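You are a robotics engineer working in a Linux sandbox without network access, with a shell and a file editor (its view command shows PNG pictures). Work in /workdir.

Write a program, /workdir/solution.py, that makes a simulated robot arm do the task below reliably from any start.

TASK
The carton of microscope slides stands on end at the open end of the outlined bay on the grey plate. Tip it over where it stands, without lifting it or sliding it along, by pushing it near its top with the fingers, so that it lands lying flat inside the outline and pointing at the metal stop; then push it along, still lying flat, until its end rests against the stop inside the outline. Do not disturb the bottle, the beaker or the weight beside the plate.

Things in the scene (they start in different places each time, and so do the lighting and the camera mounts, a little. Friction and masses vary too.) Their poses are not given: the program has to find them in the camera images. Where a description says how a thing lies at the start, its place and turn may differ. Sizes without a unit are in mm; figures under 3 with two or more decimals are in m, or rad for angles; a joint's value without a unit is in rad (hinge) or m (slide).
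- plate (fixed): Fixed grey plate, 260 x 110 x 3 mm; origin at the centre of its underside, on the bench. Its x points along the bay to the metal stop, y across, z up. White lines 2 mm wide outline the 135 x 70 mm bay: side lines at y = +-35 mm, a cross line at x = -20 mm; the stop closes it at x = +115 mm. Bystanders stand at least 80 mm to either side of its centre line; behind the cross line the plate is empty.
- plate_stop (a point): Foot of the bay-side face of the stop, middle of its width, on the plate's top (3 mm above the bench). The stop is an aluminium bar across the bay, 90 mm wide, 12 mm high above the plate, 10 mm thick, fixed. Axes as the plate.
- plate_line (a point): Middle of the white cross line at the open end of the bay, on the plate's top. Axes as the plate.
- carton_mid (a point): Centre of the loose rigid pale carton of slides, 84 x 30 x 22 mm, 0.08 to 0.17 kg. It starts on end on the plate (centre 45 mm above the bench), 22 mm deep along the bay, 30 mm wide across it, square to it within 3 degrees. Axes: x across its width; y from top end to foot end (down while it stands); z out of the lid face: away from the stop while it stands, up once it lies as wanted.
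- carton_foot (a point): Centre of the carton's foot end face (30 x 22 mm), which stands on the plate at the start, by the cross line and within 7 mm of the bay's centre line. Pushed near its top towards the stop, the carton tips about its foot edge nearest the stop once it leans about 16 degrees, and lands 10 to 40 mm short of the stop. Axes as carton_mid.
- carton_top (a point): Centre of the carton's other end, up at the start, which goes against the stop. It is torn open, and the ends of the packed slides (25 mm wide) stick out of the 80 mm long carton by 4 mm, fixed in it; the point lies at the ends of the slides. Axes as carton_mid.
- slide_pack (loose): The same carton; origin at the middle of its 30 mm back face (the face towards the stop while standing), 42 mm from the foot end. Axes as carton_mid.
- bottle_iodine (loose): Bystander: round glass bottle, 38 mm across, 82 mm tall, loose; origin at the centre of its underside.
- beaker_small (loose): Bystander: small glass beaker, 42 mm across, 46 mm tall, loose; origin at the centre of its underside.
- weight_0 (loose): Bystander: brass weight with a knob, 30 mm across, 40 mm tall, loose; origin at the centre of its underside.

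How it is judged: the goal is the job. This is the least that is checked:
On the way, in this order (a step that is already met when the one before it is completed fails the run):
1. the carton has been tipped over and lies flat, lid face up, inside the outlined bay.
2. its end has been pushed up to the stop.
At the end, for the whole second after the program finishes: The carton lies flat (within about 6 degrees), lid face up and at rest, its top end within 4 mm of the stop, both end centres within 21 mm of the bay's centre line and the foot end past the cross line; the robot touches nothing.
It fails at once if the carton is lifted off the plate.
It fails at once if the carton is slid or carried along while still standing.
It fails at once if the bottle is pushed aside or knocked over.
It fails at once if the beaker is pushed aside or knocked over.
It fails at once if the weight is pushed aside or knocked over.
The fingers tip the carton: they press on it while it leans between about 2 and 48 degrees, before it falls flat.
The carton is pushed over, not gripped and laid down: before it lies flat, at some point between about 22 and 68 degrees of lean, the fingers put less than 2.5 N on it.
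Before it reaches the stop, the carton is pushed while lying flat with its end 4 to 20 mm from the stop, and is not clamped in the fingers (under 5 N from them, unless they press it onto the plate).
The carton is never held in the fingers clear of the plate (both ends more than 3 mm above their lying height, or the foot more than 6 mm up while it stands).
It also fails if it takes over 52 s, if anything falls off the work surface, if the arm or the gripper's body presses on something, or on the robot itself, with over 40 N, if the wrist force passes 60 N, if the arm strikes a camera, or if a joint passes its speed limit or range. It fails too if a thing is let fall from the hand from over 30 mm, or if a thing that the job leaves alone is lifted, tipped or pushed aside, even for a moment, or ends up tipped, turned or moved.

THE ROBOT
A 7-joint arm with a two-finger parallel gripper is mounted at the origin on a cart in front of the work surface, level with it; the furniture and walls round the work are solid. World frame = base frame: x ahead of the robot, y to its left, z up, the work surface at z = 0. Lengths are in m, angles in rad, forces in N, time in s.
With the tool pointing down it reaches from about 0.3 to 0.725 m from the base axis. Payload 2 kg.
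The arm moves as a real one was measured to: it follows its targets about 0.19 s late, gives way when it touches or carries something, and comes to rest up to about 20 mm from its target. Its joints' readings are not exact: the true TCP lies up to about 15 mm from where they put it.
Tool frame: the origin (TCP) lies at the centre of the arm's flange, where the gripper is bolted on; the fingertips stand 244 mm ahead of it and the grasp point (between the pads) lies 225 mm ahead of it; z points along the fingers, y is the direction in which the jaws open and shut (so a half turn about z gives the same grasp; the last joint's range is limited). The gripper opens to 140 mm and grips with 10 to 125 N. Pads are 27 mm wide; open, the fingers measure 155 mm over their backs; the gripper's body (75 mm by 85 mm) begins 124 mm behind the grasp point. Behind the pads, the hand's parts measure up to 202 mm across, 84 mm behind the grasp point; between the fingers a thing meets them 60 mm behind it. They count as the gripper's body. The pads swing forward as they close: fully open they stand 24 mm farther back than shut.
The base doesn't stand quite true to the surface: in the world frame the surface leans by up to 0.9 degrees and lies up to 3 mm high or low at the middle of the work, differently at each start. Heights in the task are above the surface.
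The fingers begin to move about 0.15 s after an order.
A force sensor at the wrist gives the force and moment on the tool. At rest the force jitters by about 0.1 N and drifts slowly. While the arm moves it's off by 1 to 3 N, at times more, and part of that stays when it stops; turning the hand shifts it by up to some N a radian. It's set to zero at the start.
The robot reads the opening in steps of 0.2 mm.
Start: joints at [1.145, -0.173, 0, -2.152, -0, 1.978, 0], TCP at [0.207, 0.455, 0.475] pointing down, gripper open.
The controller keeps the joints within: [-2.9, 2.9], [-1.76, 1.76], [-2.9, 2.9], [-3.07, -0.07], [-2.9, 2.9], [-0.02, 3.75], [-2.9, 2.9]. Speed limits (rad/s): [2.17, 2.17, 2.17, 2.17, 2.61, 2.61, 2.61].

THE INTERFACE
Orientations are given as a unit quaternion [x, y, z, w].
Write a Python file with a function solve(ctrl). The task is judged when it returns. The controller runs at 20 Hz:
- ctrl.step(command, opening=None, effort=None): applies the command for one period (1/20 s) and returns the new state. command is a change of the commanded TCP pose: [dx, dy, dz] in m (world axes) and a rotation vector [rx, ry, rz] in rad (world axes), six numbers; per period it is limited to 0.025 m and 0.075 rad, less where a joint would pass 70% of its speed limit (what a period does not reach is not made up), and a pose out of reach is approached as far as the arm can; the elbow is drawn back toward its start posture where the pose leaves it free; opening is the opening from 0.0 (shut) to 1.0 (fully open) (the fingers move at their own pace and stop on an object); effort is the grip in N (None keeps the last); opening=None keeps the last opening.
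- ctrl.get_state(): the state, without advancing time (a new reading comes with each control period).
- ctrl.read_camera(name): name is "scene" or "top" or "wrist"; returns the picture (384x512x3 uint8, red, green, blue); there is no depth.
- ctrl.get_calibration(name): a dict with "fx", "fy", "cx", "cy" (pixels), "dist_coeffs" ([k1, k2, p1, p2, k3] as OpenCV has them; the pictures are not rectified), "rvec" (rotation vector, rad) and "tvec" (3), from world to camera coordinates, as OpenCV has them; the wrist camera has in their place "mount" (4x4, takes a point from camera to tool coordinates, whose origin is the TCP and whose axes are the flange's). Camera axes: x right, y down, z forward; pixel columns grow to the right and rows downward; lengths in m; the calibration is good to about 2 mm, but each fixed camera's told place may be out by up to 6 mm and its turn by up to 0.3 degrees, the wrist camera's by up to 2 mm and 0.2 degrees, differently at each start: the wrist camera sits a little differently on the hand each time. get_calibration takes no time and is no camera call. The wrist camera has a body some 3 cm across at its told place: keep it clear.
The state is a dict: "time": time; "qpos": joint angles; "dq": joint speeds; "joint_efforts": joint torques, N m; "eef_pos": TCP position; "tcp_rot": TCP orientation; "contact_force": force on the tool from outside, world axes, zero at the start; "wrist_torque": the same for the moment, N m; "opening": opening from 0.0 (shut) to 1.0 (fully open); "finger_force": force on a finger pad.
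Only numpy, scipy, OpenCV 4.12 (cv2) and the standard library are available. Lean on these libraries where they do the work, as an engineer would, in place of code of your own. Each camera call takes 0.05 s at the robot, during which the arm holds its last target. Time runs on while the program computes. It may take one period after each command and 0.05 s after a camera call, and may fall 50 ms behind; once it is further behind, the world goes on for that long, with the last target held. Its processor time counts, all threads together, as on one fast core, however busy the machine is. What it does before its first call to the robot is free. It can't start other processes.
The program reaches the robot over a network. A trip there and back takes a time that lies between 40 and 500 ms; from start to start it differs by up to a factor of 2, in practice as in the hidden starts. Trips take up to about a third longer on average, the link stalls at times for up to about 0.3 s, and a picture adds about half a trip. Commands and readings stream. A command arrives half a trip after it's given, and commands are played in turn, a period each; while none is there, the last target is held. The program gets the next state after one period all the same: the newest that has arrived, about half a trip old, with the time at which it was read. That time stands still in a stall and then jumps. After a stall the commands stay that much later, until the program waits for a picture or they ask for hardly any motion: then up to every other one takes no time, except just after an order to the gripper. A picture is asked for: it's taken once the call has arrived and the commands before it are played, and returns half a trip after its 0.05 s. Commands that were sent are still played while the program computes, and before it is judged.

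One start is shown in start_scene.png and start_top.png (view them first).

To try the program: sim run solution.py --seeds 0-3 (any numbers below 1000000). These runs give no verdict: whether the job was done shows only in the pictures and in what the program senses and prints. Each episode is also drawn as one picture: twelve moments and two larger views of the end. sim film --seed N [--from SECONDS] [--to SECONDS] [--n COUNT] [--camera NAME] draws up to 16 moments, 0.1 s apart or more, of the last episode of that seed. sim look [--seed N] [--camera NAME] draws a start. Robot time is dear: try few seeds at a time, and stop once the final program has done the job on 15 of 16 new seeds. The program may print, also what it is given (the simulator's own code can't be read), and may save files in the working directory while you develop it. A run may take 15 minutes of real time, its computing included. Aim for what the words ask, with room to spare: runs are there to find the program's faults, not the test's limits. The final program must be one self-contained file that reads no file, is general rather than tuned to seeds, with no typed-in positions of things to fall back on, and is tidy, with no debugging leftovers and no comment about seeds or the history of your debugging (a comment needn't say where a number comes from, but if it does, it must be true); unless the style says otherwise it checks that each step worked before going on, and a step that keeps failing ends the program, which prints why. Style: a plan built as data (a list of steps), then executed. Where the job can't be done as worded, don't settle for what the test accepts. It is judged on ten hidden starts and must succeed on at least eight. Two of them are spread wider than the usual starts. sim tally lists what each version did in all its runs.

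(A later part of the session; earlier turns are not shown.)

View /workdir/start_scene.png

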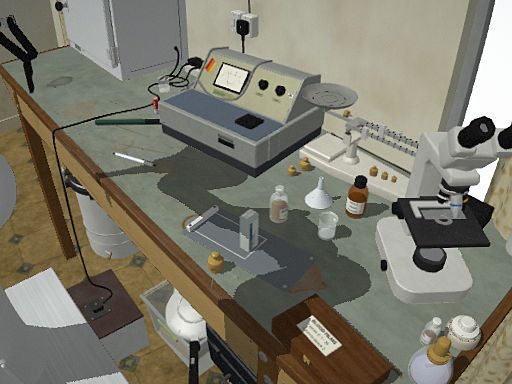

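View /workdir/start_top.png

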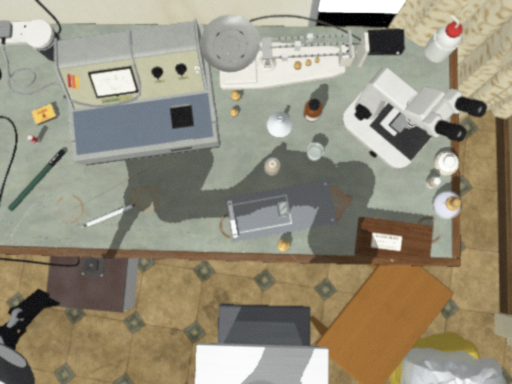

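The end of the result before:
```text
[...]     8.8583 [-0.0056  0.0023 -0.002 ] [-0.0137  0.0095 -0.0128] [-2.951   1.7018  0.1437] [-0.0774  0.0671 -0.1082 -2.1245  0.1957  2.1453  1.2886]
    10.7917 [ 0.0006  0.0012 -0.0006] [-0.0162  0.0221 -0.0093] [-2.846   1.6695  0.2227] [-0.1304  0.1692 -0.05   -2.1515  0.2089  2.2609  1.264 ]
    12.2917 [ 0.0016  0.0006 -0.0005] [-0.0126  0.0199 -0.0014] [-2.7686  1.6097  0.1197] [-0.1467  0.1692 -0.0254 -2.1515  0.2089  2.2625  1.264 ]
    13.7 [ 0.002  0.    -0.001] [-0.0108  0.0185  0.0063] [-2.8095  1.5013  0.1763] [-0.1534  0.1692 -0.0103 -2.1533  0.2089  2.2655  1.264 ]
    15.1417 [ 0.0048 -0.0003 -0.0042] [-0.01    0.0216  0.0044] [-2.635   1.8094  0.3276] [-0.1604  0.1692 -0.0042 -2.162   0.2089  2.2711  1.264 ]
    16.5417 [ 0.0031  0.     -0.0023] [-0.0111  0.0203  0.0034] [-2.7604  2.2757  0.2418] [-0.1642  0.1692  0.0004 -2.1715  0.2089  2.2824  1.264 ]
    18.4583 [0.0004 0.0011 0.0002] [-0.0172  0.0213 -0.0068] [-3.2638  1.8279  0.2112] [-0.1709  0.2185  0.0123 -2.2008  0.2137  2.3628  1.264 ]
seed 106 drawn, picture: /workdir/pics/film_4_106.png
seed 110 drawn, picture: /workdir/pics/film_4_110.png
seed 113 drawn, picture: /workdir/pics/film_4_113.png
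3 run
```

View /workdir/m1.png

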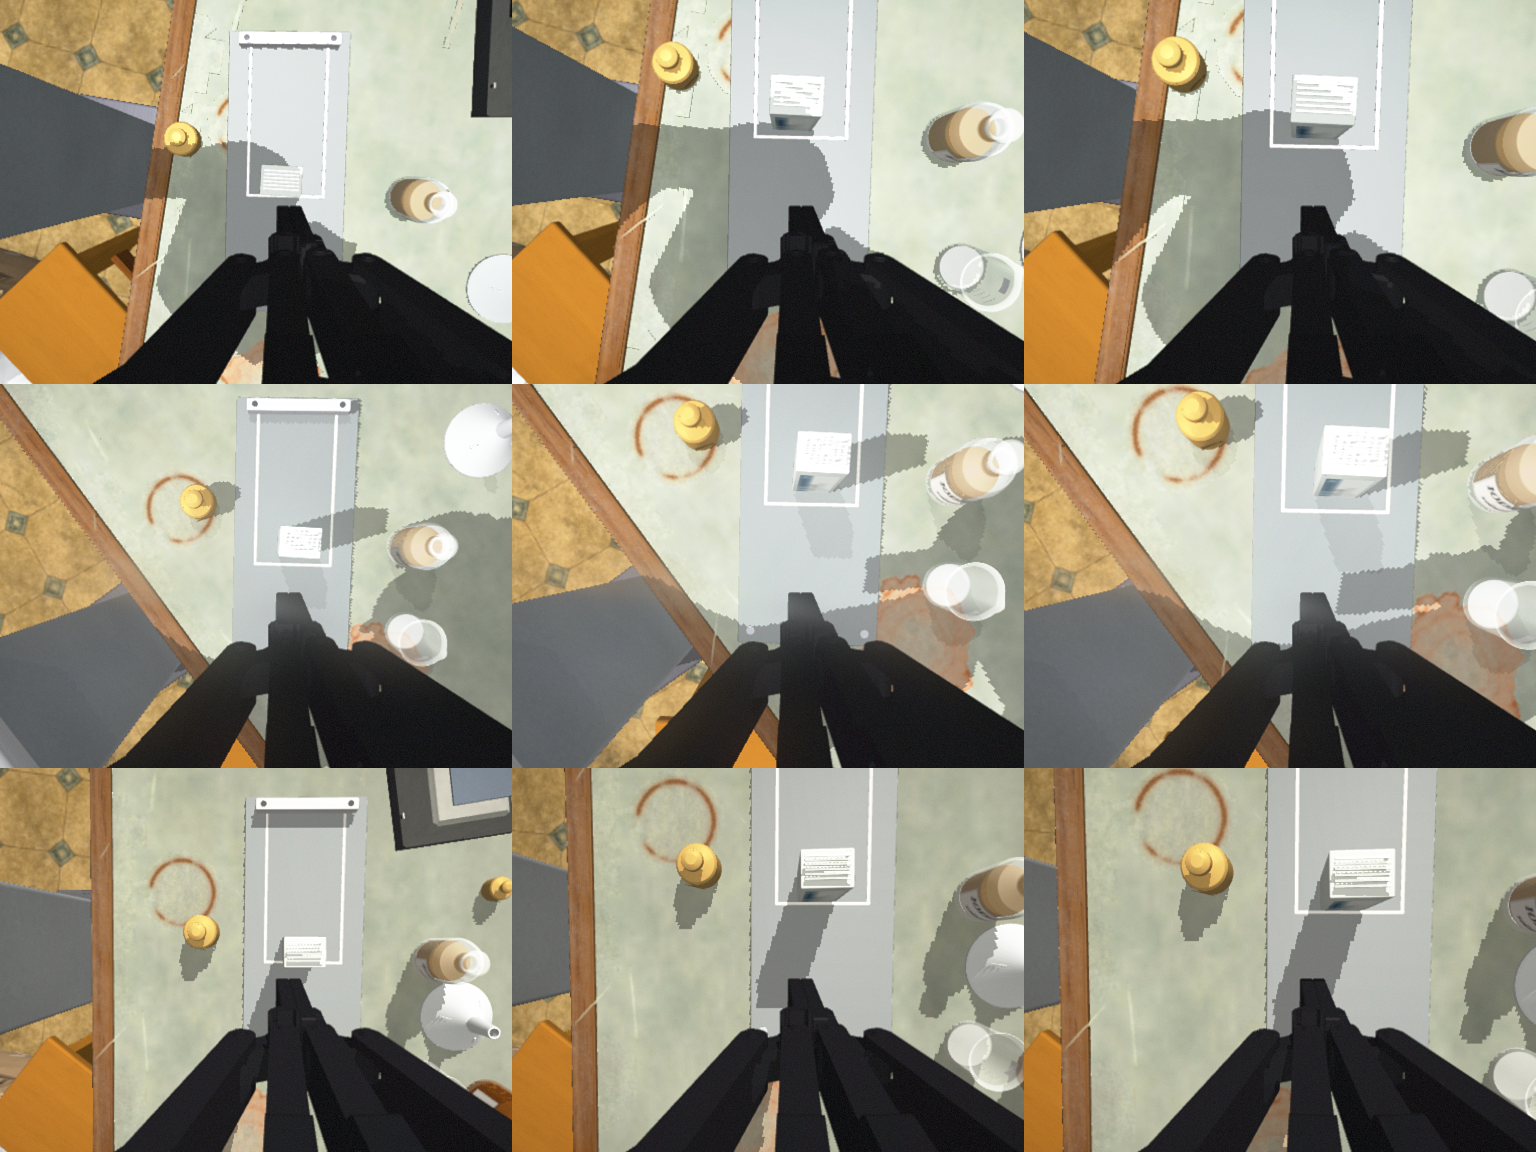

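```bash
cd /workdir; cat > an.py <<'E'
import pickle,glob,cv2,numpy as np
from scipy.spatial.transform import Rotation as Rot
np.set_printoptions(precision=1,suppress=True,linewidth=150)
f=sorted(glob.glob('d/p2_*'))[0]
D=pickle.load(open(f,'rb')); Rp=Rot.from_euler('z',D['plate'][2]); o=np.r_[D['plate'][:2],.003]
for i,(p,q,s) in enumerate(D['log']):
    if i>70 and (i<195 or i>285) and i%2==0:
        a=Rp.inv().apply(p+Rot.from_quat(q).apply([0,0,.244])-o);b=Rp.inv().apply(s['eef_pos']+Rot.from_quat(s['tcp_rot']).apply([0,0,.244])-o)
        print(i,s['time'],a*1e3,b*1e3,Rp.inv().apply(s['contact_force']))
ims=[]
for f in sorted(glob.glob('d/p2_*')):
    D=pickle.load(open(f,'rb')); print(D['cal']); ims.append(cv2.resize(D['pics'][1][0][:240,210:380,::-1],None,fx=3,fy=3,interpolation=cv2.INTER_NEAREST))
cv2.imwrite('m1.png',np.hstack(ims))
E
python3 an.py
```

View /workdir/m1.png

```text
72 4.1 [-40.  -0. 200.] [-22.   21.1 198.2] [-1.7  0.8 -0.2]
74 4.2 [-40.  -0. 200.] [-29.8  16.8 197.6] [-2.2  0.6  0.7]
76 4.3 [-40.  -0. 200.] [-35.9  13.5 197. ] [-2.5  0.5  0.2]
78 4.4 [-40.  -0. 200.] [-40.3  11.2 196.5] [-2.   0.9  0.1]
80 4.4917 [-40.  -0. 200.] [-42.4  10.  196.2] [-2.2  1.1 -0.2]
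82 4.6 [-40.  -0. 200.] [-42.7   9.2 196.1] [-1.8  0.8 -0.1]
84 5.0417 [-40.   -0.  199.5] [-41.8   8.6 196.6] [-1.9  0.8  0.1]
86 5.1583 [-40.   -0.  196.1] [-42.    8.6 196.6] [-1.9  0.7  0.1]
88 5.2583 [-40.   -0.  189.8] [-42.    8.7 196.5] [-1.8  0.8  0.3]
90 5.35 [-40.   -0.  181.7] [-41.9   8.8 195.6] [-1.4  1.1  0.5]
92 5.4583 [-40.   -0.  172.4] [-42.    7.8 193. ] [-2.4  1.3  1. ]
94 5.5583 [-40.   -0.  162.6] [-42.4   6.  188.2] [-1.7  1.   0.7]
96 5.65 [-40.   -0.  153.3] [-42.6   4.8 181.1] [-1.6  0.7  0.3]
98 5.75 [-40.   -0.  145.2] [-42.6   4.3 171.3] [-1.6  1.1 -0.4]
100 5.8583 [-40.   -0.  138.9] [-42.4   4.3 160.1] [-1.7  1.   0.1]
102 5.95 [-40.    0.  135.5] [-42.3   4.5 151.3] [-2.   0.9  0.2]
104 6.0417 [-40.   0. 135.] [-42.2   4.7 143.8] [-1.6  0.8 -0.3]
106 6.1583 [-40.   0. 135.] [-42.2   5.  137.2] [-1.8  1.  -0.2]
108 6.2583 [-40.   0. 135.] [-42.2   5.1 134.6] [-1.7  1.3 -0.3]
110 6.35 [-40.   0. 135.] [-42.3   5.  134.2] [-1.8  1.3  0.5]
112 6.4583 [-40.   0. 135.] [-42.4   4.8 134.3] [-2.   1.1  0.2]
114 6.5583 [-40.   0. 135.] [-42.5   4.7 134.4] [-1.9  1.2  0. ]
116 6.65 [-40.   0. 135.] [-42.5   4.7 134.4] [-2.   1.3  0. ]
118 6.7583 [-40.   0. 135.] [-42.5   4.7 134.4] [-1.7  1.1  0.2]
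120 7.0083 [-41.4   0.  135. ] [-42.5   4.6 134.5] [-1.7  1.2  0.3]
122 7.1 [-45.2   0.  135. ] [-42.5   4.7 134.5] [-1.7  1.2  0.1]
124 7.2083 [-50.8   0.  135. ] [-43.1   4.7 134.5] [-1.7  1.   0.2]
126 7.3083 [-57.6   0.  135. ] [-45.2   5.1 134.5] [-1.2  0.8  0.2]
128 7.4083 [-65.  -0. 135.] [-49.3   5.7 134.5] [-1.6  0.9 -0.5]
130 7.5083 [-72.4   0.  135. ] [-55.    6.8 134.4] [-1.4  0.4  0.2]
132 7.6083 [-79.2  -0.  135. ] [-61.6   8.2 134. ] [-1.1  0.9 -0.3]
134 7.7083 [-84.8  -0.  135. ] [-68.4   9.3 133.5] [-2.   1.2 -0.3]
136 7.8 [-88.6  -0.  135. ] [-74.7   9.5 133.2] [-1.6  0.7  0.2]
138 7.9 [-90.  -0. 135.] [-80.8   9.1 133. ] [-1.6  1.1 -0.4]
140 8.0083 [-90.  -0. 135.] [-86.2   8.4 132.8] [-1.5  1.1 -0.2]
142 8.1 [-90.  -0. 135.] [-89.3   8.  132.6] [-1.7  1.2 -0.2]
144 8.2 [-90.  -0. 135.] [-91.    7.7 132.3] [-1.6  0.9 -0.1]
146 8.3083 [-90.  -0. 135.] [-91.4   7.6 132.1] [-1.5  0.8  0. ]
148 8.4083 [-90.  -0. 135.] [-91.3   7.4 132.2] [-1.4  0.8 -0. ]
150 8.5 [-90.  -0. 135.] [-91.1   7.4 132.2] [-1.3  0.7  0.4]
152 8.6083 [-90.  -0. 135.] [-91.    7.3 132.2] [-1.5  0.7  0.3]
154 8.8583 [-90.   -0.  134.6] [-91.2   7.4 132.2] [-1.5  0.8  0.1]
156 8.9583 [-90.   -0.  131.4] [-91.2   7.4 132.2] [-1.5  0.7  0.2]
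158 9.0667 [-90.   -0.  125.6] [-91.2   7.4 132.1] [-1.4  0.8  0.2]
160 9.1583 [-90.   -0.  118.1] [-91.1   7.7 131.3] [-1.6  0.7  0.5]
162 9.2583 [-90.   -0.  109.5] [-90.7   8.2 128.9] [-2.   0.8  0. ]
164 9.3583 [-90.   -0.  100.5] [-90.9   7.3 124.3] [-1.2  1.5  0.8]
166 9.45 [-90.   -0.   91.9] [-91.4   5.9 118.2] [-1.6  0.5  0.8]
168 9.5667 [-90.   -0.   84.4] [-91.7   4.7 107.8] [-2.   1.  -0.3]
170 9.6667 [-90.   -0.   78.6] [-91.8   4.6  98.1] [-1.   0.9 -0.4]
172 9.7667 [-90.   -0.   75.4] [-91.8   4.8  89.1] [-2.3  0.6 -0. ]
174 9.8667 [-90.  -0.  75.] [-91.8   4.9  81.8] [-1.6  0.9 -0. ]
176 9.9583 [-90.  -0.  75.] [-91.8   5.1  77.1] [-1.7  0.7 -0.3]
178 10.0667 [-90.  -0.  75.] [-91.9   5.1  74.6] [-1.7  0.7 -0.1]
180 10.1667 [-90.  -0.  75.] [-92.    4.9  74.3] [-1.9  0.9  0.4]
182 10.2583 [-90.  -0.  75.] [-92.1   4.7  74.3] [-1.6  0.9  0.1]
184 10.3583 [-90.  -0.  75.] [-92.1   4.6  74.3] [-1.8  0.8  0.2]
186 10.4583 [-90.  -0.  75.] [-92.    4.6  74.3] [-1.8  0.8  0. ]
188 10.5583 [-90.  -0.  75.] [-92.    4.6  74.3] [-1.7  0.7 -0. ]
190 10.8333 [-89.5   0.   75. ] [-91.9   4.5  74.3] [-1.9  0.9  0. ]
192 10.925 [-88.2  -0.   75. ] [-91.9   4.5  74.3] [-1.8  0.8  0. ]
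194 11.0333 [-86.8  -0.   75. ] [-91.7   4.5  74.3] [-1.8  0.8  0.1]
286 16.3 [-80.   5.  70.] [-82.9   7.3  67.2] [-2.  1.  0.]
288 16.4 [-80.   5.  70.] [-82.9   7.3  67.2] [-2.1  0.8  0.1]
290 16.675 [-80.   5.  69.] [-82.9   7.3  67.2] [-1.9  0.8 -0. ]
292 16.775 [-80.    5.   66.4] [-82.9   7.3  67.2] [-2.   1.   0.1]
294 16.8667 [-80.    5.   62.4] [-82.9   7.2  67. ] [-2.1  0.8  0.2]
296 16.975 [-80.    5.   57.7] [-82.8   7.4  66.1] [-1.8  0.9  0.4]
298 17.075 [-80.    5.   52.5] [-82.6   7.9  64.4] [-2.   1.1  0.2]
300 17.175 [-80.    5.   47.3] [-82.2   8.6  61.8] [-1.6  1.   0.1]
302 17.2583 [-80.    5.   42.6] [-82.    9.   58.6] [-1.8  1.1  0.2]
304 17.375 [-80.    5.   38.6] [-81.8   9.4  52.8] [-1.8  0.9 -0.4]
306 17.475 [-80.   5.  36.] [-81.7   9.6  47.4] [-1.8  1.5 -0.1]
308 17.575 [-80.   5.  35.] [-81.7   9.7  42.4] [-2.1  0.4 -0.2]
310 17.675 [-80.   5.  35.] [-81.7   9.7  38.5] [-2.1  1.2 -0.2]
312 17.775 [-80.   5.  35.] [-81.8   9.7  36. ] [-1.9  1.2 -0.1]
314 17.875 [-80.   5.  35.] [-81.9   9.8  35.1] [-2.   0.7  0.1]
316 17.975 [-80.   5.  35.] [-81.9   9.6  35.1] [-2.   0.9  0.1]
318 18.075 [-80.   5.  35.] [-81.9   9.6  35.1] [-1.9  0.8  0.3]
320 18.175 [-80.   5.  35.] [-81.9   9.5  35.1] [-2.1  0.9  0.3]
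322 18.2667 [-80.   5.  35.] [-81.9   9.5  35.1] [-1.8  0.9  0.4]
{'fx': 385.38105249393016, 'fy': 385.38105249393016, 'cx': 256.5784944406257, 'cy': 191.6755067052098, 'dist_coeffs': array([0., 0., 0., 0., 0.]), 'mount': array([[-0. ,  1. ,  0.2, -0.1],
       [-1. , -0. , -0. ,  0. ],
       [-0. , -0.2,  1. ,  0. ],
       [ 0. ,  0. ,  0. ,  1. ]])}
{'fx': 385.38105249393016, 'fy': 385.38105249393016, 'cx': 256.5784944406257, 'cy': 191.6755067052098, 'dist_coeffs': array([0., 0., 0., 0., 0.]), 'mount': array([[-0. ,  1. ,  0.2, -0.1],
       [-1. , -0. , -0. ,  0. ],
       [-0. , -0.2,  1. ,  0. ],
       [ 0. ,  0. ,  0. ,  1. ]])}
{'fx': 385.38105249393016, 'fy': 385.38105249393016, 'cx': 256.5784944406257, 'cy': 191.6755067052098, 'dist_coeffs': array([0., 0., 0., 0., 0.]), 'mount': array([[-0. ,  1. ,  0.2, -0.1],
       [-1. , -0. , -0. ,  0. ],
       [-0. , -0.2,  1. ,  0. ],
       [ 0. ,  0. ,  0. ,  1. ]])}
```

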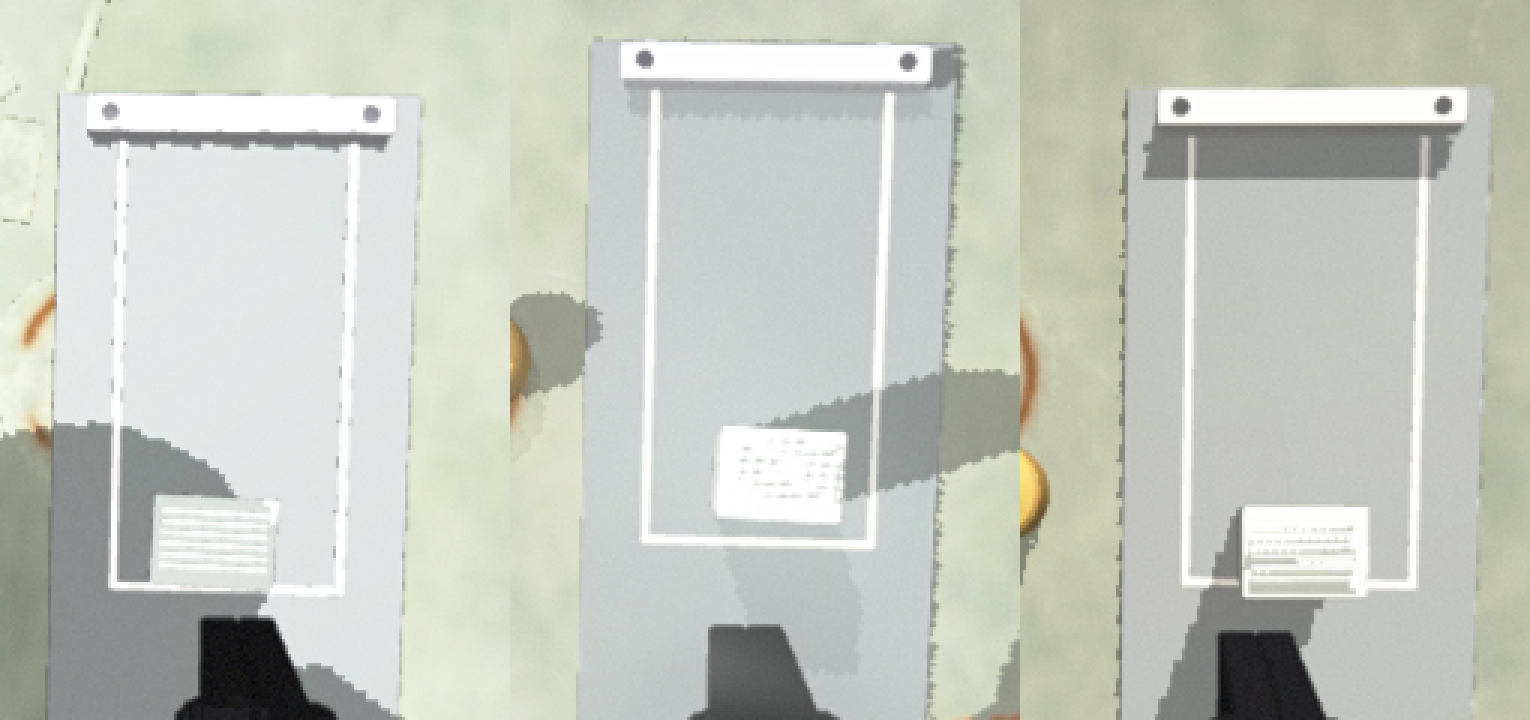

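```bash
cd /workdir; cat > solution.py <<'E'
"""Tip the standing slide carton over into the bay, then push it up to the stop.

The shut fingers serve as a blade, with the wrist camera looking at the ground ahead of it.
The top camera finds the plate roughly; every wrist picture then fixes the plate anew relative
to the hand, which takes out the arm's reading errors. Unless noted, positions are in the bay
frame: the plate's axes, with z = 0 on the plate's top. Lengths are in m.
"""
from collections import deque, namedtuple

import cv2
import numpy as np
from scipy.optimize import least_squares
from scipy.spatial.transform import Rotation as Rot

cv2.setNumThreads(1)

# Scene geometry
PLATE_HALF = (0.130, 0.055)
PLATE_TOP = 0.003
SIDE_LINE_Y, CROSS_LINE_X = 0.035, -0.020
STOP_X, STOP_HEIGHT, STOP_DEPTH, STOP_HALF_WIDTH = 0.115, 0.012, 0.010, 0.045
CARTON_LENGTH, CARTON_BODY, CARTON_WIDTH, CARTON_DEPTH = 0.084, 0.080, 0.030, 0.022

# The hand: BLADE is the middle of the shut fingertips' leading edge, in the tool frame.
# The hand leans so that this edge alone touches the carton and the camera sees the stop.
PERIOD = 0.05
BLADE = np.array([-0.0135, 0.0, 0.244])
HAND_IN_BAY = Rot.from_euler("y", 170, degrees=True)
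ARM_LAG = 0.25

# Motion
TRAVEL_HEIGHT = 0.200
SURVEY_POINT = np.array([-0.045, 0.0, 0.130])
TIP_HEIGHT, PUSH_HEIGHT = 0.070, 0.013
STAND_OFF = 0.022           # gap between blade and carton on the way down
TIP_STROKE = 0.032          # the carton overbalances after about 21 mm
FREE_SPEED, TIP_SPEED, PUSH_SPEED, SEAT_SPEED = 0.09, 0.022, 0.025, 0.010
BUMP_FORCE, SEAT_FORCE = 12.0, 4.0
SEATED_GAP = 0.002
TIME_LIMIT = 48.0
MAX_TRIES = 3


class StepFailed(Exception):
    """A step's check did not pass."""


class Frame(namedtuple("Frame", "rot pos")):
    """A rigid transform; calling it maps points, and `*` chains transforms."""

    def __call__(self, points):
        return self.rot.apply(points) + self.pos

    def __mul__(self, other):
        return Frame(self.rot * other.rot, self(other.pos))

    def inv(self):
        return Frame(self.rot.inv(), -self.rot.inv().apply(self.pos))


def yaw_rot(yaw):
    return Rot.from_euler("z", yaw)


def tool_frame(state):
    return Frame(Rot.from_quat(state["tcp_rot"]), np.array(state["eef_pos"], float))


# ---------------------------------------------------------------- vision

class View:
    """A picture with its camera model; `camera` takes world points to camera coordinates."""

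    def __init__(self, rgb, calibration, camera):
        self.log_rgb = np.log(rgb.astype(np.float32) + 10)
        self.log_grey = self.log_rgb.mean(axis=2)
        c = calibration
        self.matrix = np.array([[c["fx"], 0, c["cx"]], [0, c["fy"], c["cy"]], [0, 0, 1]])
        self.distortion = np.asarray(c["dist_coeffs"], float)
        self.camera = camera

    def pixels(self, frame, points):
        """Where points given in `frame` fall in the picture."""
        local = (self.camera * frame)(points.reshape(-1, 3))
        uv, _ = cv2.projectPoints(local, np.zeros(3), np.zeros(3), self.matrix, self.distortion)
        return uv.reshape(points.shape[:-1] + (2,))

    def sample(self, image, frame, points):
        """Values of `image` at a 2-D array of points given in `frame`."""
        uv = self.pixels(frame, points).astype(np.float32)
        return cv2.remap(image, uv, None, cv2.INTER_LINEAR, borderMode=cv2.BORDER_REPLICATE)

    def rectify(self, image, frame, xs, ys, z):
        """`image` laid on the plane at height z of `frame`; columns follow xs, rows ys."""
        x, y = np.meshgrid(xs, ys)
        return self.sample(image, frame, np.stack([x, y, np.full_like(x, z)], axis=-1))


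def bell(distance, sigma):
    return np.exp(-0.5 * (distance / sigma) ** 2)


def turned_grid(half_x, half_y, cell, yaw):
    """Coordinates of a template's cells in the frame of a thing at its centre, turned by yaw."""
    nx, ny = round(half_x / cell), round(half_y / cell)
    u, v = np.meshgrid(np.arange(-nx, nx + 1) * cell, np.arange(-ny, ny + 1) * cell)
    return np.cos(yaw) * u + np.sin(yaw) * v, np.cos(yaw) * v - np.sin(yaw) * u


def correlate(image, template):
    return cv2.filter2D(image, -1, template.astype(np.float32), borderType=cv2.BORDER_CONSTANT)


def best_placement(score_map, xs, ys, yaws):
    """The (score, x, y, yaw) at which score_map(yaw) is highest."""
    peaks = []
    for yaw in yaws:
        _, score, _, (col, row) = cv2.minMaxLoc(score_map(yaw))
        peaks.append((score, xs[col], ys[row], yaw))
    return max(peaks)


def search_plate(view, frame, xs, ys, yaws):
    """Match the white outline and the plate's tint, bluer than the bench, on the plane of
    `frame`. Returns the match's score and the bay frame."""
    cell = xs[1] - xs[0]
    flat = view.rectify(view.log_rgb, frame, xs, ys, 0.0)
    thin = cv2.morphologyEx(flat.mean(axis=2), cv2.MORPH_TOPHAT, np.ones((5, 5), np.uint8))
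    lines = np.tanh(thin / 0.12)
    tint = cv2.GaussianBlur(flat[..., 2] - flat[..., 1], (0, 0), 1)
    tint = np.clip((tint - np.median(tint)) / 0.12, 0, 1)

    def score_map(yaw):
        x, y = turned_grid(0.155, 0.155, cell, yaw)
        y = np.abs(y)
        outline = np.maximum.reduce([
            bell(y - SIDE_LINE_Y, 0.002) * ((x > CROSS_LINE_X) & (x < STOP_X)),
            bell(x - CROSS_LINE_X, 0.002) * (y < SIDE_LINE_Y),
            bell(x - STOP_X - STOP_DEPTH / 2, 0.004) * (y < STOP_HALF_WIDTH)])
        plate = (np.abs(x) < PLATE_HALF[0] - 0.002) & (y < PLATE_HALF[1] - 0.002)
        rim = (np.abs(x) < PLATE_HALF[0] + 0.010) & (y < PLATE_HALF[1] + 0.013) & ~plate
        bare = plate & ~((np.abs(x + 0.005) < 0.030) & (y < 0.025))
        pattern = (outline - outline[bare].mean()) * bare
        return (correlate(lines, pattern / (pattern * outline).sum())
                + 0.5 * correlate(tint, plate / plate.sum() - rim / rim.sum()))

    score, x, y, yaw = best_placement(score_map, xs, ys, yaws)
    return score, frame * Frame(yaw_rot(yaw), np.array([x, y, 0.0]))


def bay_marks():
    """Points on the side lines, the cross line and the stop's near top edge; for each, the
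    direction across its mark, and the mark's number (0 to 3, in that order)."""
    along = np.arange(CROSS_LINE_X + 0.005, STOP_X - 0.006, 0.003)
    rows = [(x, side * SIDE_LINE_Y, 0, 0, 1, 0, mark)
            for mark, side in enumerate((-1, 1)) for x in along]
    rows += [(CROSS_LINE_X, y, 0, 1, 0, 0, 2) for y in np.arange(-0.031, 0.032, 0.002)]
    rows += [(STOP_X, y, STOP_HEIGHT, 1, 0, 0, 3) for y in np.arange(-0.042, 0.043, 0.002)]
    rows = np.array(rows)
    return rows[:, :3], rows[:, 3:6], rows[:, 6].astype(int)


MARK_POINTS, MARK_NORMALS, MARK_IDS = bay_marks()


def trace_marks(view, bay, reach):
    """Look across each mark, `reach` to either side, for a bright line (for the stop, a rising
    edge). Returns the points found, and which of them are clear."""
    cell, wing = 0.0002, 11
    half = round(reach / cell) + wing
    offsets = np.arange(-half, half + 1) * cell
    profile = view.sample(view.log_grey, bay,
                          MARK_POINTS[:, None] + offsets[:, None] * MARK_NORMALS[:, None])
    profile = cv2.GaussianBlur(np.exp(profile), (21, 1), 3.0)
    mid, before, after = profile[:, wing:-wing], profile[:, :-2 * wing], profile[:, 2 * wing:]
    rise = np.gradient(profile, axis=1)[:, wing:-wing] * wing
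    response = np.where(MARK_IDS[:, None] == 3, rise, mid - np.maximum(before, after))
    response /= mid.mean(axis=1, keepdims=True)
    peak = response.argmax(axis=1)
    found = MARK_POINTS + offsets[wing + peak, None] * MARK_NORMALS
    uv = view.pixels(bay, found)
    inside = np.all((uv > 4) & (uv < np.array(view.log_grey.shape[::-1]) - 5), axis=1)
    clear = (response.max(axis=1) > 0.025) & (peak > 0) & (peak < response.shape[1] - 1)
    return found, clear & inside


def fit_bay(view, guess):
    """Refine the bay frame so that its marks lie on those in a wrist picture."""
    eye = view.camera.inv().pos
    spread = np.array([0.015, 0.015, 0.05, 0.02, 0.02, 0.01])
    change = np.zeros(6)

    def moved(change):
        return guess * Frame(Rot.from_rotvec(change[:3]), change[3:])

    def misses(change, seen, use):
        """Distance from each mark to where the ray through its sighting meets its plane."""
        to_bay = moved(change).inv()
        origin = to_bay(eye)
        rays = to_bay(seen[use]) - origin
        hits = origin + rays * ((MARK_POINTS[use, 2] - origin[2]) / rays[:, 2])[:, None]
        return np.sum((hits - MARK_POINTS[use]) * MARK_NORMALS[use], axis=1)

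    for reach, noise in ((0.007, 0.0012), (0.003, 0.0005), (0.0015, 0.0003)):
        found, use = trace_marks(view, moved(change), reach)
        if use.sum() < 30:
            raise StepFailed("the bay's outline is not in the wrist picture")
        seen = moved(change)(found)
        change = least_squares(
            lambda c: np.r_[misses(c, seen, use) / noise, c / spread],
            change, loss="cauchy", x_scale=spread, max_nfev=20).x
    agreeing = MARK_IDS[use][np.abs(misses(change, seen, use)) < 0.0007]
    counts = np.bincount(agreeing, minlength=4)
    if counts[:2].min() < 12 or counts[2:].max() < 10:
        raise StepFailed(f"the bay's outline fits badly (points per mark: {counts})")
    return moved(change)


Face = namedtuple("Face", "score x y yaw")


def find_face(view, bay, length, height, x_range, y_range, max_yaw):
    """Find the carton's upper face: a pale level rectangle, `length` long, at `height`.
    Its score, 0 to 1, is high only if all four of its edges show."""
    cell = 0.0005
    half_x, half_y = length / 2 + 0.005, CARTON_WIDTH / 2 + 0.010
    xs = np.arange(x_range[0] - half_x, x_range[1] + half_x, cell)
    ys = np.arange(y_range[0] - half_y, y_range[1] + half_y, cell)
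    flat = cv2.GaussianBlur(view.rectify(view.log_grey, bay, xs, ys, height), (0, 0), 1.0)
    slope_y, slope_x = np.gradient(flat)
    allowed = np.outer((ys >= y_range[0]) & (ys <= y_range[1]),
                       (xs >= x_range[0]) & (xs <= x_range[1]))

    def evidence(inward_slope):
        strength = np.abs(inward_slope) / (np.abs(inward_slope) + 0.02)
        return np.where(inward_slope > 0, strength, 0.5 * strength)

    ends = {side: evidence(-side * slope_x) for side in (-1, 1)}
    sides = {side: evidence(-side * slope_y) for side in (-1, 1)}

    def score_map(yaw):
        x, y = turned_grid(half_x, half_y, cell, yaw)
        product = 1.0
        for side in (-1, 1):
            end = bell(x - side * length / 2, cell) * (np.abs(y) < CARTON_WIDTH / 2)
            flank = bell(y - side * CARTON_WIDTH / 2, cell) * (np.abs(x) < length / 2)
            product = (product * correlate(ends[side], end / end.sum())
                       * correlate(sides[side], flank / flank.sum()))
        return (np.maximum(product, 0) ** 0.25 * allowed).astype(np.float32)

    yaws = np.radians(np.arange(-max_yaw, max_yaw + 0.1, 1.5))
    return Face(*best_placement(score_map, xs, ys, yaws))


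def find_standing(view, bay):
    return find_face(view, bay, CARTON_DEPTH, CARTON_BODY, (-0.035, 0.025), (-0.014, 0.014), 6)


def find_lying(view, bay):
    return find_face(view, bay, CARTON_BODY, CARTON_DEPTH, (0.020, 0.076), (-0.020, 0.020), 12)
E
cat > off.py <<'E'
import pickle,glob,cv2,numpy as np,time
from solution import *
np.set_printoptions(precision=1,suppress=True,linewidth=150)
for f in sorted(glob.glob('d/p2_*')):
    D=pickle.load(open(f,'rb')); bay0=Frame(yaw_rot(D['plate'][2]),np.r_[D['plate'][:2],.003]); bay=bay0
    M=D['cal']['mount']; mount=Frame(Rot.from_matrix(M[:3,:3]),M[:3,3]); print(f,M[:3,3]*1e3)
    for i,(im,s) in enumerate(D['pics']):
        T=tool_frame(s); v=View(im,D['cal'],(T*mount).inv()); t=time.time()
        if i==0: print('blade px',v.pixels(T,BLADE[None]))
        if i<2:
            sc,bay=search_plate(v,bay0,np.arange(-.17,.17,.002),np.arange(-.11,.11,.002),np.radians(np.arange(-6,6.1,1.5))); d=bay0.inv()*bay; print('search',round(sc,2),d.pos*1e3,np.degrees(d.rot.as_rotvec()))
        bay=fit_bay(v,bay); t1=time.time(); d=bay0.inv()*bay
        c=find_standing(v,bay);t2=time.time(); l=find_lying(v,bay)
        print(i,d.pos*1e3,np.degrees(d.rot.as_rotvec()),'blade',bay.inv()(T(BLADE))*1e3,'carton',round(c.score,2),np.array([c.x*1e3,c.y*1e3,np.degrees(c.yaw)]),round(l.score,2),'t %.2f %.2f %.2f'%(t1-t,t2-t1,time.time()-t2))
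E
python3 off.py
```

```text
d/p2_4875_99.pkl [-74.7  19.   20.9]
blade px [[288.1 207.4]]
search 0.31 [-148.    8.    0.] [0. 0. 6.]
Traceback (most recent call last):
  File "/workdir/off.py", line 12, in <module>
    bay=fit_bay(v,bay); t1=time.time(); d=bay0.inv()*bay
  File "/workdir/solution.py", line 215, in fit_bay
    raise StepFailed(f"the bay's outline fits badly (points per mark: {counts})")
solution.StepFailed: the bay's outline fits badly (points per mark: [ 9  5  8 10])
```

```bash
cd /workdir; python3 -c "
import pickle,glob,cv2,numpy as np
rows=[]
for f in sorted(glob.glob('d/p2_*')):
    D=pickle.load(open(f,'rb')); rows.append(D['pics'][0][0][...,::-1])
cv2.imwrite('m1.png',np.hstack(rows))"
```

View /workdir/m1.png

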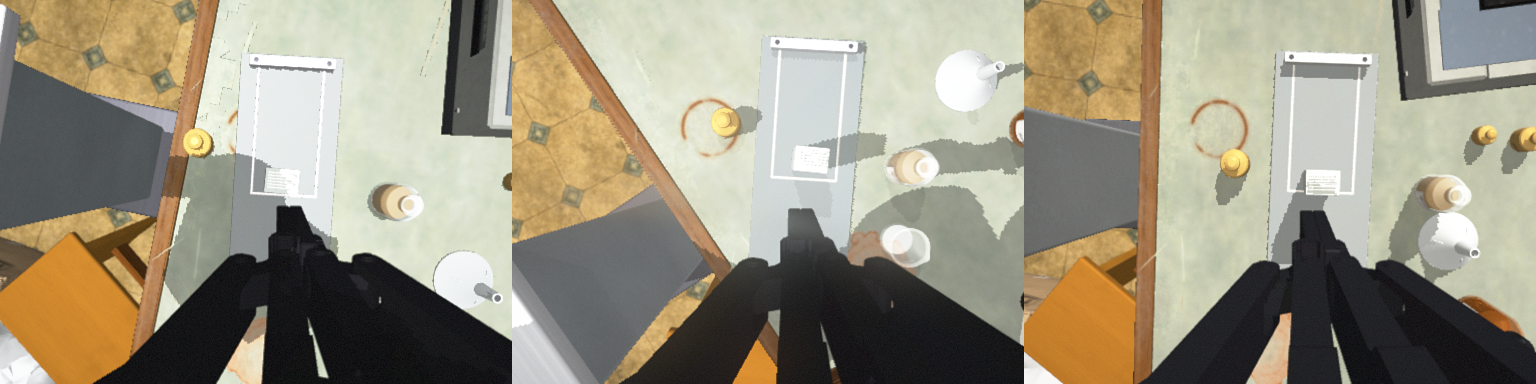

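```bash
cd /workdir; python3 - <<'E'
s=open('solution.py').read()
a=s.index('def search_plate'); b=s.index('def bay_marks')
s=s[:a]+'''def match_segments(segments, xs, ys, half_size, yaws):
    """Place a figure of straight segments, each given as (evidence map, axis it lies across,
    offset on that axis, half length). The score is high only if every segment shows."""
    cell = xs[1] - xs[0]

    def score_map(yaw):
        grid = turned_grid(*half_size, cell, yaw)
        product = 1.0
        for evidence, axis, offset, half_length in segments:
            stroke = bell(grid[axis] - offset, cell) * (np.abs(grid[1 - axis]) < half_length)
            product = product * correlate(evidence, stroke / stroke.sum())
        return np.maximum(product, 0) ** (1 / len(segments))

    return best_placement(score_map, xs, ys, yaws)


def saturate(contrast, half_level):
    contrast = np.maximum(contrast, 0)
    return contrast / (contrast + half_level)


def search_plate(view):
    """Search the bench for the white outline and the plate's tint, which is bluer than the
    bench. Returns the match's score and the bay frame."""
    cell = 0.0025
    xs, ys = np.arange(0.20, 0.85, cell), np.arange(-0.45, 0.45, cell)
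    flat = view.rectify(view.log_rgb, Frame(Rot.identity(), np.zeros(3)), xs, ys, PLATE_TOP)
    thin = cv2.morphologyEx(flat.mean(axis=2), cv2.MORPH_TOPHAT, np.ones((5, 5), np.uint8))
    lines = np.tanh(thin / 0.12)
    tint = cv2.GaussianBlur(flat[..., 2] - flat[..., 1], (0, 0), 1)
    tint = np.clip((tint - np.median(tint)) / 0.12, 0, 1)

    def score_map(yaw):
        x, y = turned_grid(0.155, 0.155, cell, yaw)
        y = np.abs(y)
        outline = np.maximum.reduce([
            bell(y - SIDE_LINE_Y, 0.002) * ((x > CROSS_LINE_X) & (x < STOP_X)),
            bell(x - CROSS_LINE_X, 0.002) * (y < SIDE_LINE_Y),
            bell(x - STOP_X - STOP_DEPTH / 2, 0.004) * (y < STOP_HALF_WIDTH)])
        plate = (np.abs(x) < PLATE_HALF[0] - 0.002) & (y < PLATE_HALF[1] - 0.002)
        rim = (np.abs(x) < PLATE_HALF[0] + 0.010) & (y < PLATE_HALF[1] + 0.013) & ~plate
        bare = plate & ~((np.abs(x + 0.005) < 0.030) & (y < 0.025))
        pattern = (outline - outline[bare].mean()) * bare
        return (correlate(lines, pattern / (pattern * outline).sum())
                + 0.5 * correlate(tint, plate / plate.sum() - rim / rim.sum()))

    score, x, y, yaw = best_placement(score_map, xs, ys, np.radians(np.arange(0, 360, 3)))
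    return score, Frame(yaw_rot(yaw), np.array([x, y, PLATE_TOP]))


def search_bay(view, guess):
    """Search a wrist picture for the bay's outline within some centimetres of `guess`."""
    cell = 0.001
    middle, half = (STOP_X + CROSS_LINE_X) / 2, (STOP_X - CROSS_LINE_X) / 2
    xs, ys = middle + np.arange(-0.115, 0.115, cell), np.arange(-0.085, 0.085, cell)
    flat = view.rectify(view.log_grey, guess, xs, ys, 0.0)
    raised = view.rectify(view.log_grey, guess, xs, ys, STOP_HEIGHT)

    def widened(contrast):
        return cv2.dilate(saturate(contrast, 0.05), np.ones((3, 3), np.uint8))

    def line(axis):
        return widened(flat - np.maximum(np.roll(flat, 3, axis), np.roll(flat, -3, axis)))

    side_lines, stop_edge = line(0), widened(np.gradient(raised, axis=1))
    segments = [(side_lines, 1, -SIDE_LINE_Y, half), (side_lines, 1, SIDE_LINE_Y, half),
                (line(1), 0, -half, SIDE_LINE_Y), (stop_edge, 0, half, STOP_HALF_WIDTH)]
    _, x, y, yaw = match_segments(segments, xs, ys, (half + 0.01, STOP_HALF_WIDTH + 0.01),
                                  np.radians(np.arange(-7.5, 7.6, 1.5)))
    turn = yaw_rot(yaw)
    return guess * Frame(turn, np.array([x, y, 0.0]) - turn.apply([middle, 0, 0]))


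'''+s[b:]
a=s.index('Face = namedtuple')
s=s[:a]+'''Face = namedtuple("Face", "score x y yaw")


def find_face(view, bay, length, height, x_range, half_y_range, max_yaw):
    """Find the carton's upper face: a pale level rectangle, `length` long, at `height`."""
    cell = 0.0005
    half_size = (length / 2 + 0.005, CARTON_WIDTH / 2 + 0.010)
    xs = np.arange(x_range[0] - length / 2, x_range[1] + length / 2, cell)
    ys = np.arange(-half_y_range - CARTON_WIDTH / 2, half_y_range + CARTON_WIDTH / 2, cell)
    flat = cv2.GaussianBlur(view.rectify(view.log_grey, bay, xs, ys, height), (0, 0), 1.0)
    halves = (length / 2, CARTON_WIDTH / 2)
    segments = []
    for axis in (0, 1):
        slope = np.gradient(flat, axis=1 - axis)
        for side in (-1, 1):
            # Brighter inside counts fully; darker inside, as when in shadow, by half.
            evidence = saturate(-side * slope, 0.02) + 0.5 * saturate(side * slope, 0.02)
            segments.append((evidence, axis, side * halves[axis], halves[1 - axis]))
    yaws = np.radians(np.arange(-max_yaw, max_yaw + 0.1, 1.5))
    return Face(*match_segments(segments, xs, ys, half_size, yaws))


def find_standing(view, bay):
    return find_face(view, bay, CARTON_DEPTH, CARTON_BODY, (-0.035, 0.025), 0.016, 6)


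def find_lying(view, bay):
    return find_face(view, bay, CARTON_BODY, CARTON_DEPTH, (0.015, 0.078), 0.018, 12)
'''
open('solution.py','w').write(s)
s=open('off.py').read()
s=s.replace("sc,bay=search_plate(v,bay0,np.arange(-.17,.17,.002),np.arange(-.11,.11,.002),np.radians(np.arange(-6,6.1,1.5)))","sc=0;bay=search_bay(v,bay0)")
open('off.py','w').write(s)
E
python3 off.py
```

```text
d/p2_4875_99.pkl [-74.7  19.   20.9]
blade px [[288.1 207.4]]
search 0 [-13.   -1.8   0. ] [ 0.   0.  -1.5]
0 [-13.6  -0.7   8.3] [-0.9  0.9 -2.1] blade [-18.2   6.  190.4] carton 0.48 [-5.5  6.   1.5] 0.11 t 0.17 0.06 0.19
search 0 [-12.   -1.8   0. ] [ 0.   0.  -1.5]
1 [-12.2  -0.6   8.1] [-1.5  0.9 -1.9] blade [-19.    1.1 128.3] carton 0.57 [-4.5  5.5 -1.5] 0.16 t 0.16 0.06 0.18
2 [-13.   -0.4   8.3] [-1.4  0.9 -1.9] blade [-66.9   2.3 125.1] carton 0.58 [-4.  5.  0.] 0.14 t 0.02 0.06 0.17
3 [-11.6  -0.4   8.2] [-1.4  0.9 -1.8] blade [-68.1   1.   67.3] carton 0.58 [-4.   5.  -1.5] 0.15 t 0.02 0.06 0.17
4 [-11.6  -0.3   8.3] [-1.4  1.  -1.7] blade [-63.8   0.1  66.9] carton 0.55 [-4.5  5.   0. ] 0.14 t 0.02 0.06 0.18
5 [-11.5  -0.4   8.1] [-1.4  0.6 -1.7] blade [-58.8  -0.1  66.7] carton 0.54 [-4.   5.  -1.5] 0.14 t 0.02 0.06 0.18
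6 [-11.5  -0.4   7.9] [-1.4  0.5 -1.7] blade [-59.1   3.2  64.1] carton 0.55 [-3.5  5.  -1.5] 0.15 t 0.02 0.06 0.19
7 [-11.5  -0.4   7.9] [-1.3  0.7 -1.7] blade [-59.    4.5  60.9] carton 0.57 [-4.   5.5 -1.5] 0.15 t 0.02 0.06 0.19
8 [-10.7  -0.4   7.8] [-1.3  0.7 -1.6] blade [-58.5   7.5  28.9] carton 0.57 [-4.   5.5 -1.5] 0.18 t 0.02 0.06 0.19
d/p2_5074_54.pkl [-74.7  19.   20.9]
blade px [[288.1 207.4]]
search 0 [ -1.  -11.8   0. ] [ 0.   0.  -1.5]
0 [ -2.  -10.2   6.1] [-1.3  0.2 -2.2] blade [-32.9  12.6 192.4] carton 0.67 [-0.5 -0.5 -1.5] 0.17 t 0.16 0.06 0.18
search 0 [  0.  -10.8   0. ] [ 0.   0.  -1.5]
1 [-0.7 -9.4  5.9] [-1.4 -0.1 -2. ] blade [-30.5   8.8 130.5] carton 0.71 [ 0.  -0.5 -1.5] 0.18 t 0.15 0.06 0.18
2 [-1.7 -9.8  5.9] [-1.5 -0.2 -1.9] blade [-76.3   1.1 126.2] carton 0.66 [ 0.  -1.  -1.5] 0.15 t 0.02 0.06 0.19
3 [-0.3 -9.1  5.7] [-1.5 -0.2 -1.8] blade [-79.8   9.1  71.2] carton 0.68 [ 0.  -1.  -1.5] 0.18 t 0.02 0.06 0.18
4 [-0.2 -9.1  5.6] [-1.5 -0.2 -1.8] blade [-75.4  10.3  71.8] carton 0.67 [ 0. -1. -3.] 0.18 t 0.02 0.06 0.17
5 [-0.2 -9.1  5.6] [-1.6 -0.3 -1.8] blade [-71.   11.6  72.1] carton 0.66 [ 0.  -1.  -1.5] 0.19 t 0.02 0.06 0.17
6 [-0.2 -9.   5.7] [-1.6 -0.4 -1.8] blade [-69.5  12.8  71.8] carton 0.65 [ 0.  -1.  -1.5] 0.19 t 0.02 0.06 0.18
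7 [-0.1 -9.   5.5] [-1.5 -0.4 -1.8] blade [-69.9  14.1  68.2] carton 0.65 [ 0.  -1.  -1.5] 0.18 t 0.01 0.06 0.18
8 [ 0.8 -8.6  5.4] [-1.6 -0.4 -1.7] blade [-70.9  14.7  32.7] carton 0.58 [ 0. -1. -3.] 0.16 t 0.02 0.06 0.17
d/p2_5450_90.pkl [-74.7  19.   20.9]
blade px [[288.1 207.4]]
search 0 [-12.  -17.8   0. ] [ 0.   0.  -1.5]
0 [-13.1 -17.1   7.9] [-1.2  0.3 -1. ] blade [-18.7  20.  190.5] carton 0.71 [-7.   5.   1.5] 0.15 t 0.14 0.06 0.18
search 0 [-11. -19.   0.] [0. 0. 0.]
1 [-11.5 -17.1   7.7] [-1.4  0.5 -0.8] blade [-20.   18.  128.3] carton 0.74 [-7.5  4.5  0. ] 0.15 t 0.14 0.05 0.18
2 [-12.5 -17.    6.9] [-1.4  0.6 -0.8] blade [-66.8  20.  127.6] carton 0.75 [-7.5  4.5  1.5] 0.25 t 0.02 0.06 0.18
3 [-11.3 -17.    7. ] [-1.4  0.7 -0.7] blade [-69.2  18.5  68.5] carton 0.77 [-7.5  4.5  0. ] 0.19 t 0.02 0.06 0.18
4 [-11.3 -17.    7. ] [-1.4  0.8 -0.7] blade [-64.   17.6  68.8] carton 0.76 [-8.   4.5  1.5] 0.19 t 0.02 0.06 0.18
5 [-11.3 -17.    7.1] [-1.4  0.7 -0.8] blade [-59.1  17.2  68.4] carton 0.77 [-7.5  4.5  1.5] 0.21 t 0.02 0.05 0.18
6 [-11.3 -17.    7. ] [-1.5  0.8 -0.7] blade [-59.3  20.1  65.4] carton 0.76 [-7.5  4.5  0. ] 0.19 t 0.02 0.06 0.18
7 [-11.2 -17.    6.8] [-1.5  0.7 -0.8] blade [-59.2  21.5  62.6] carton 0.77 [-7.5  4.5  0. ] 0.21 t 0.02 0.05 0.18
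8 [-10.5 -17.    6.9] [-1.5  0.7 -0.7] blade [-59.9  24.8  29.6] carton 0.77 [-7.5  4.5  1.5] 0.19 t 0.02 0.06 0.18
```

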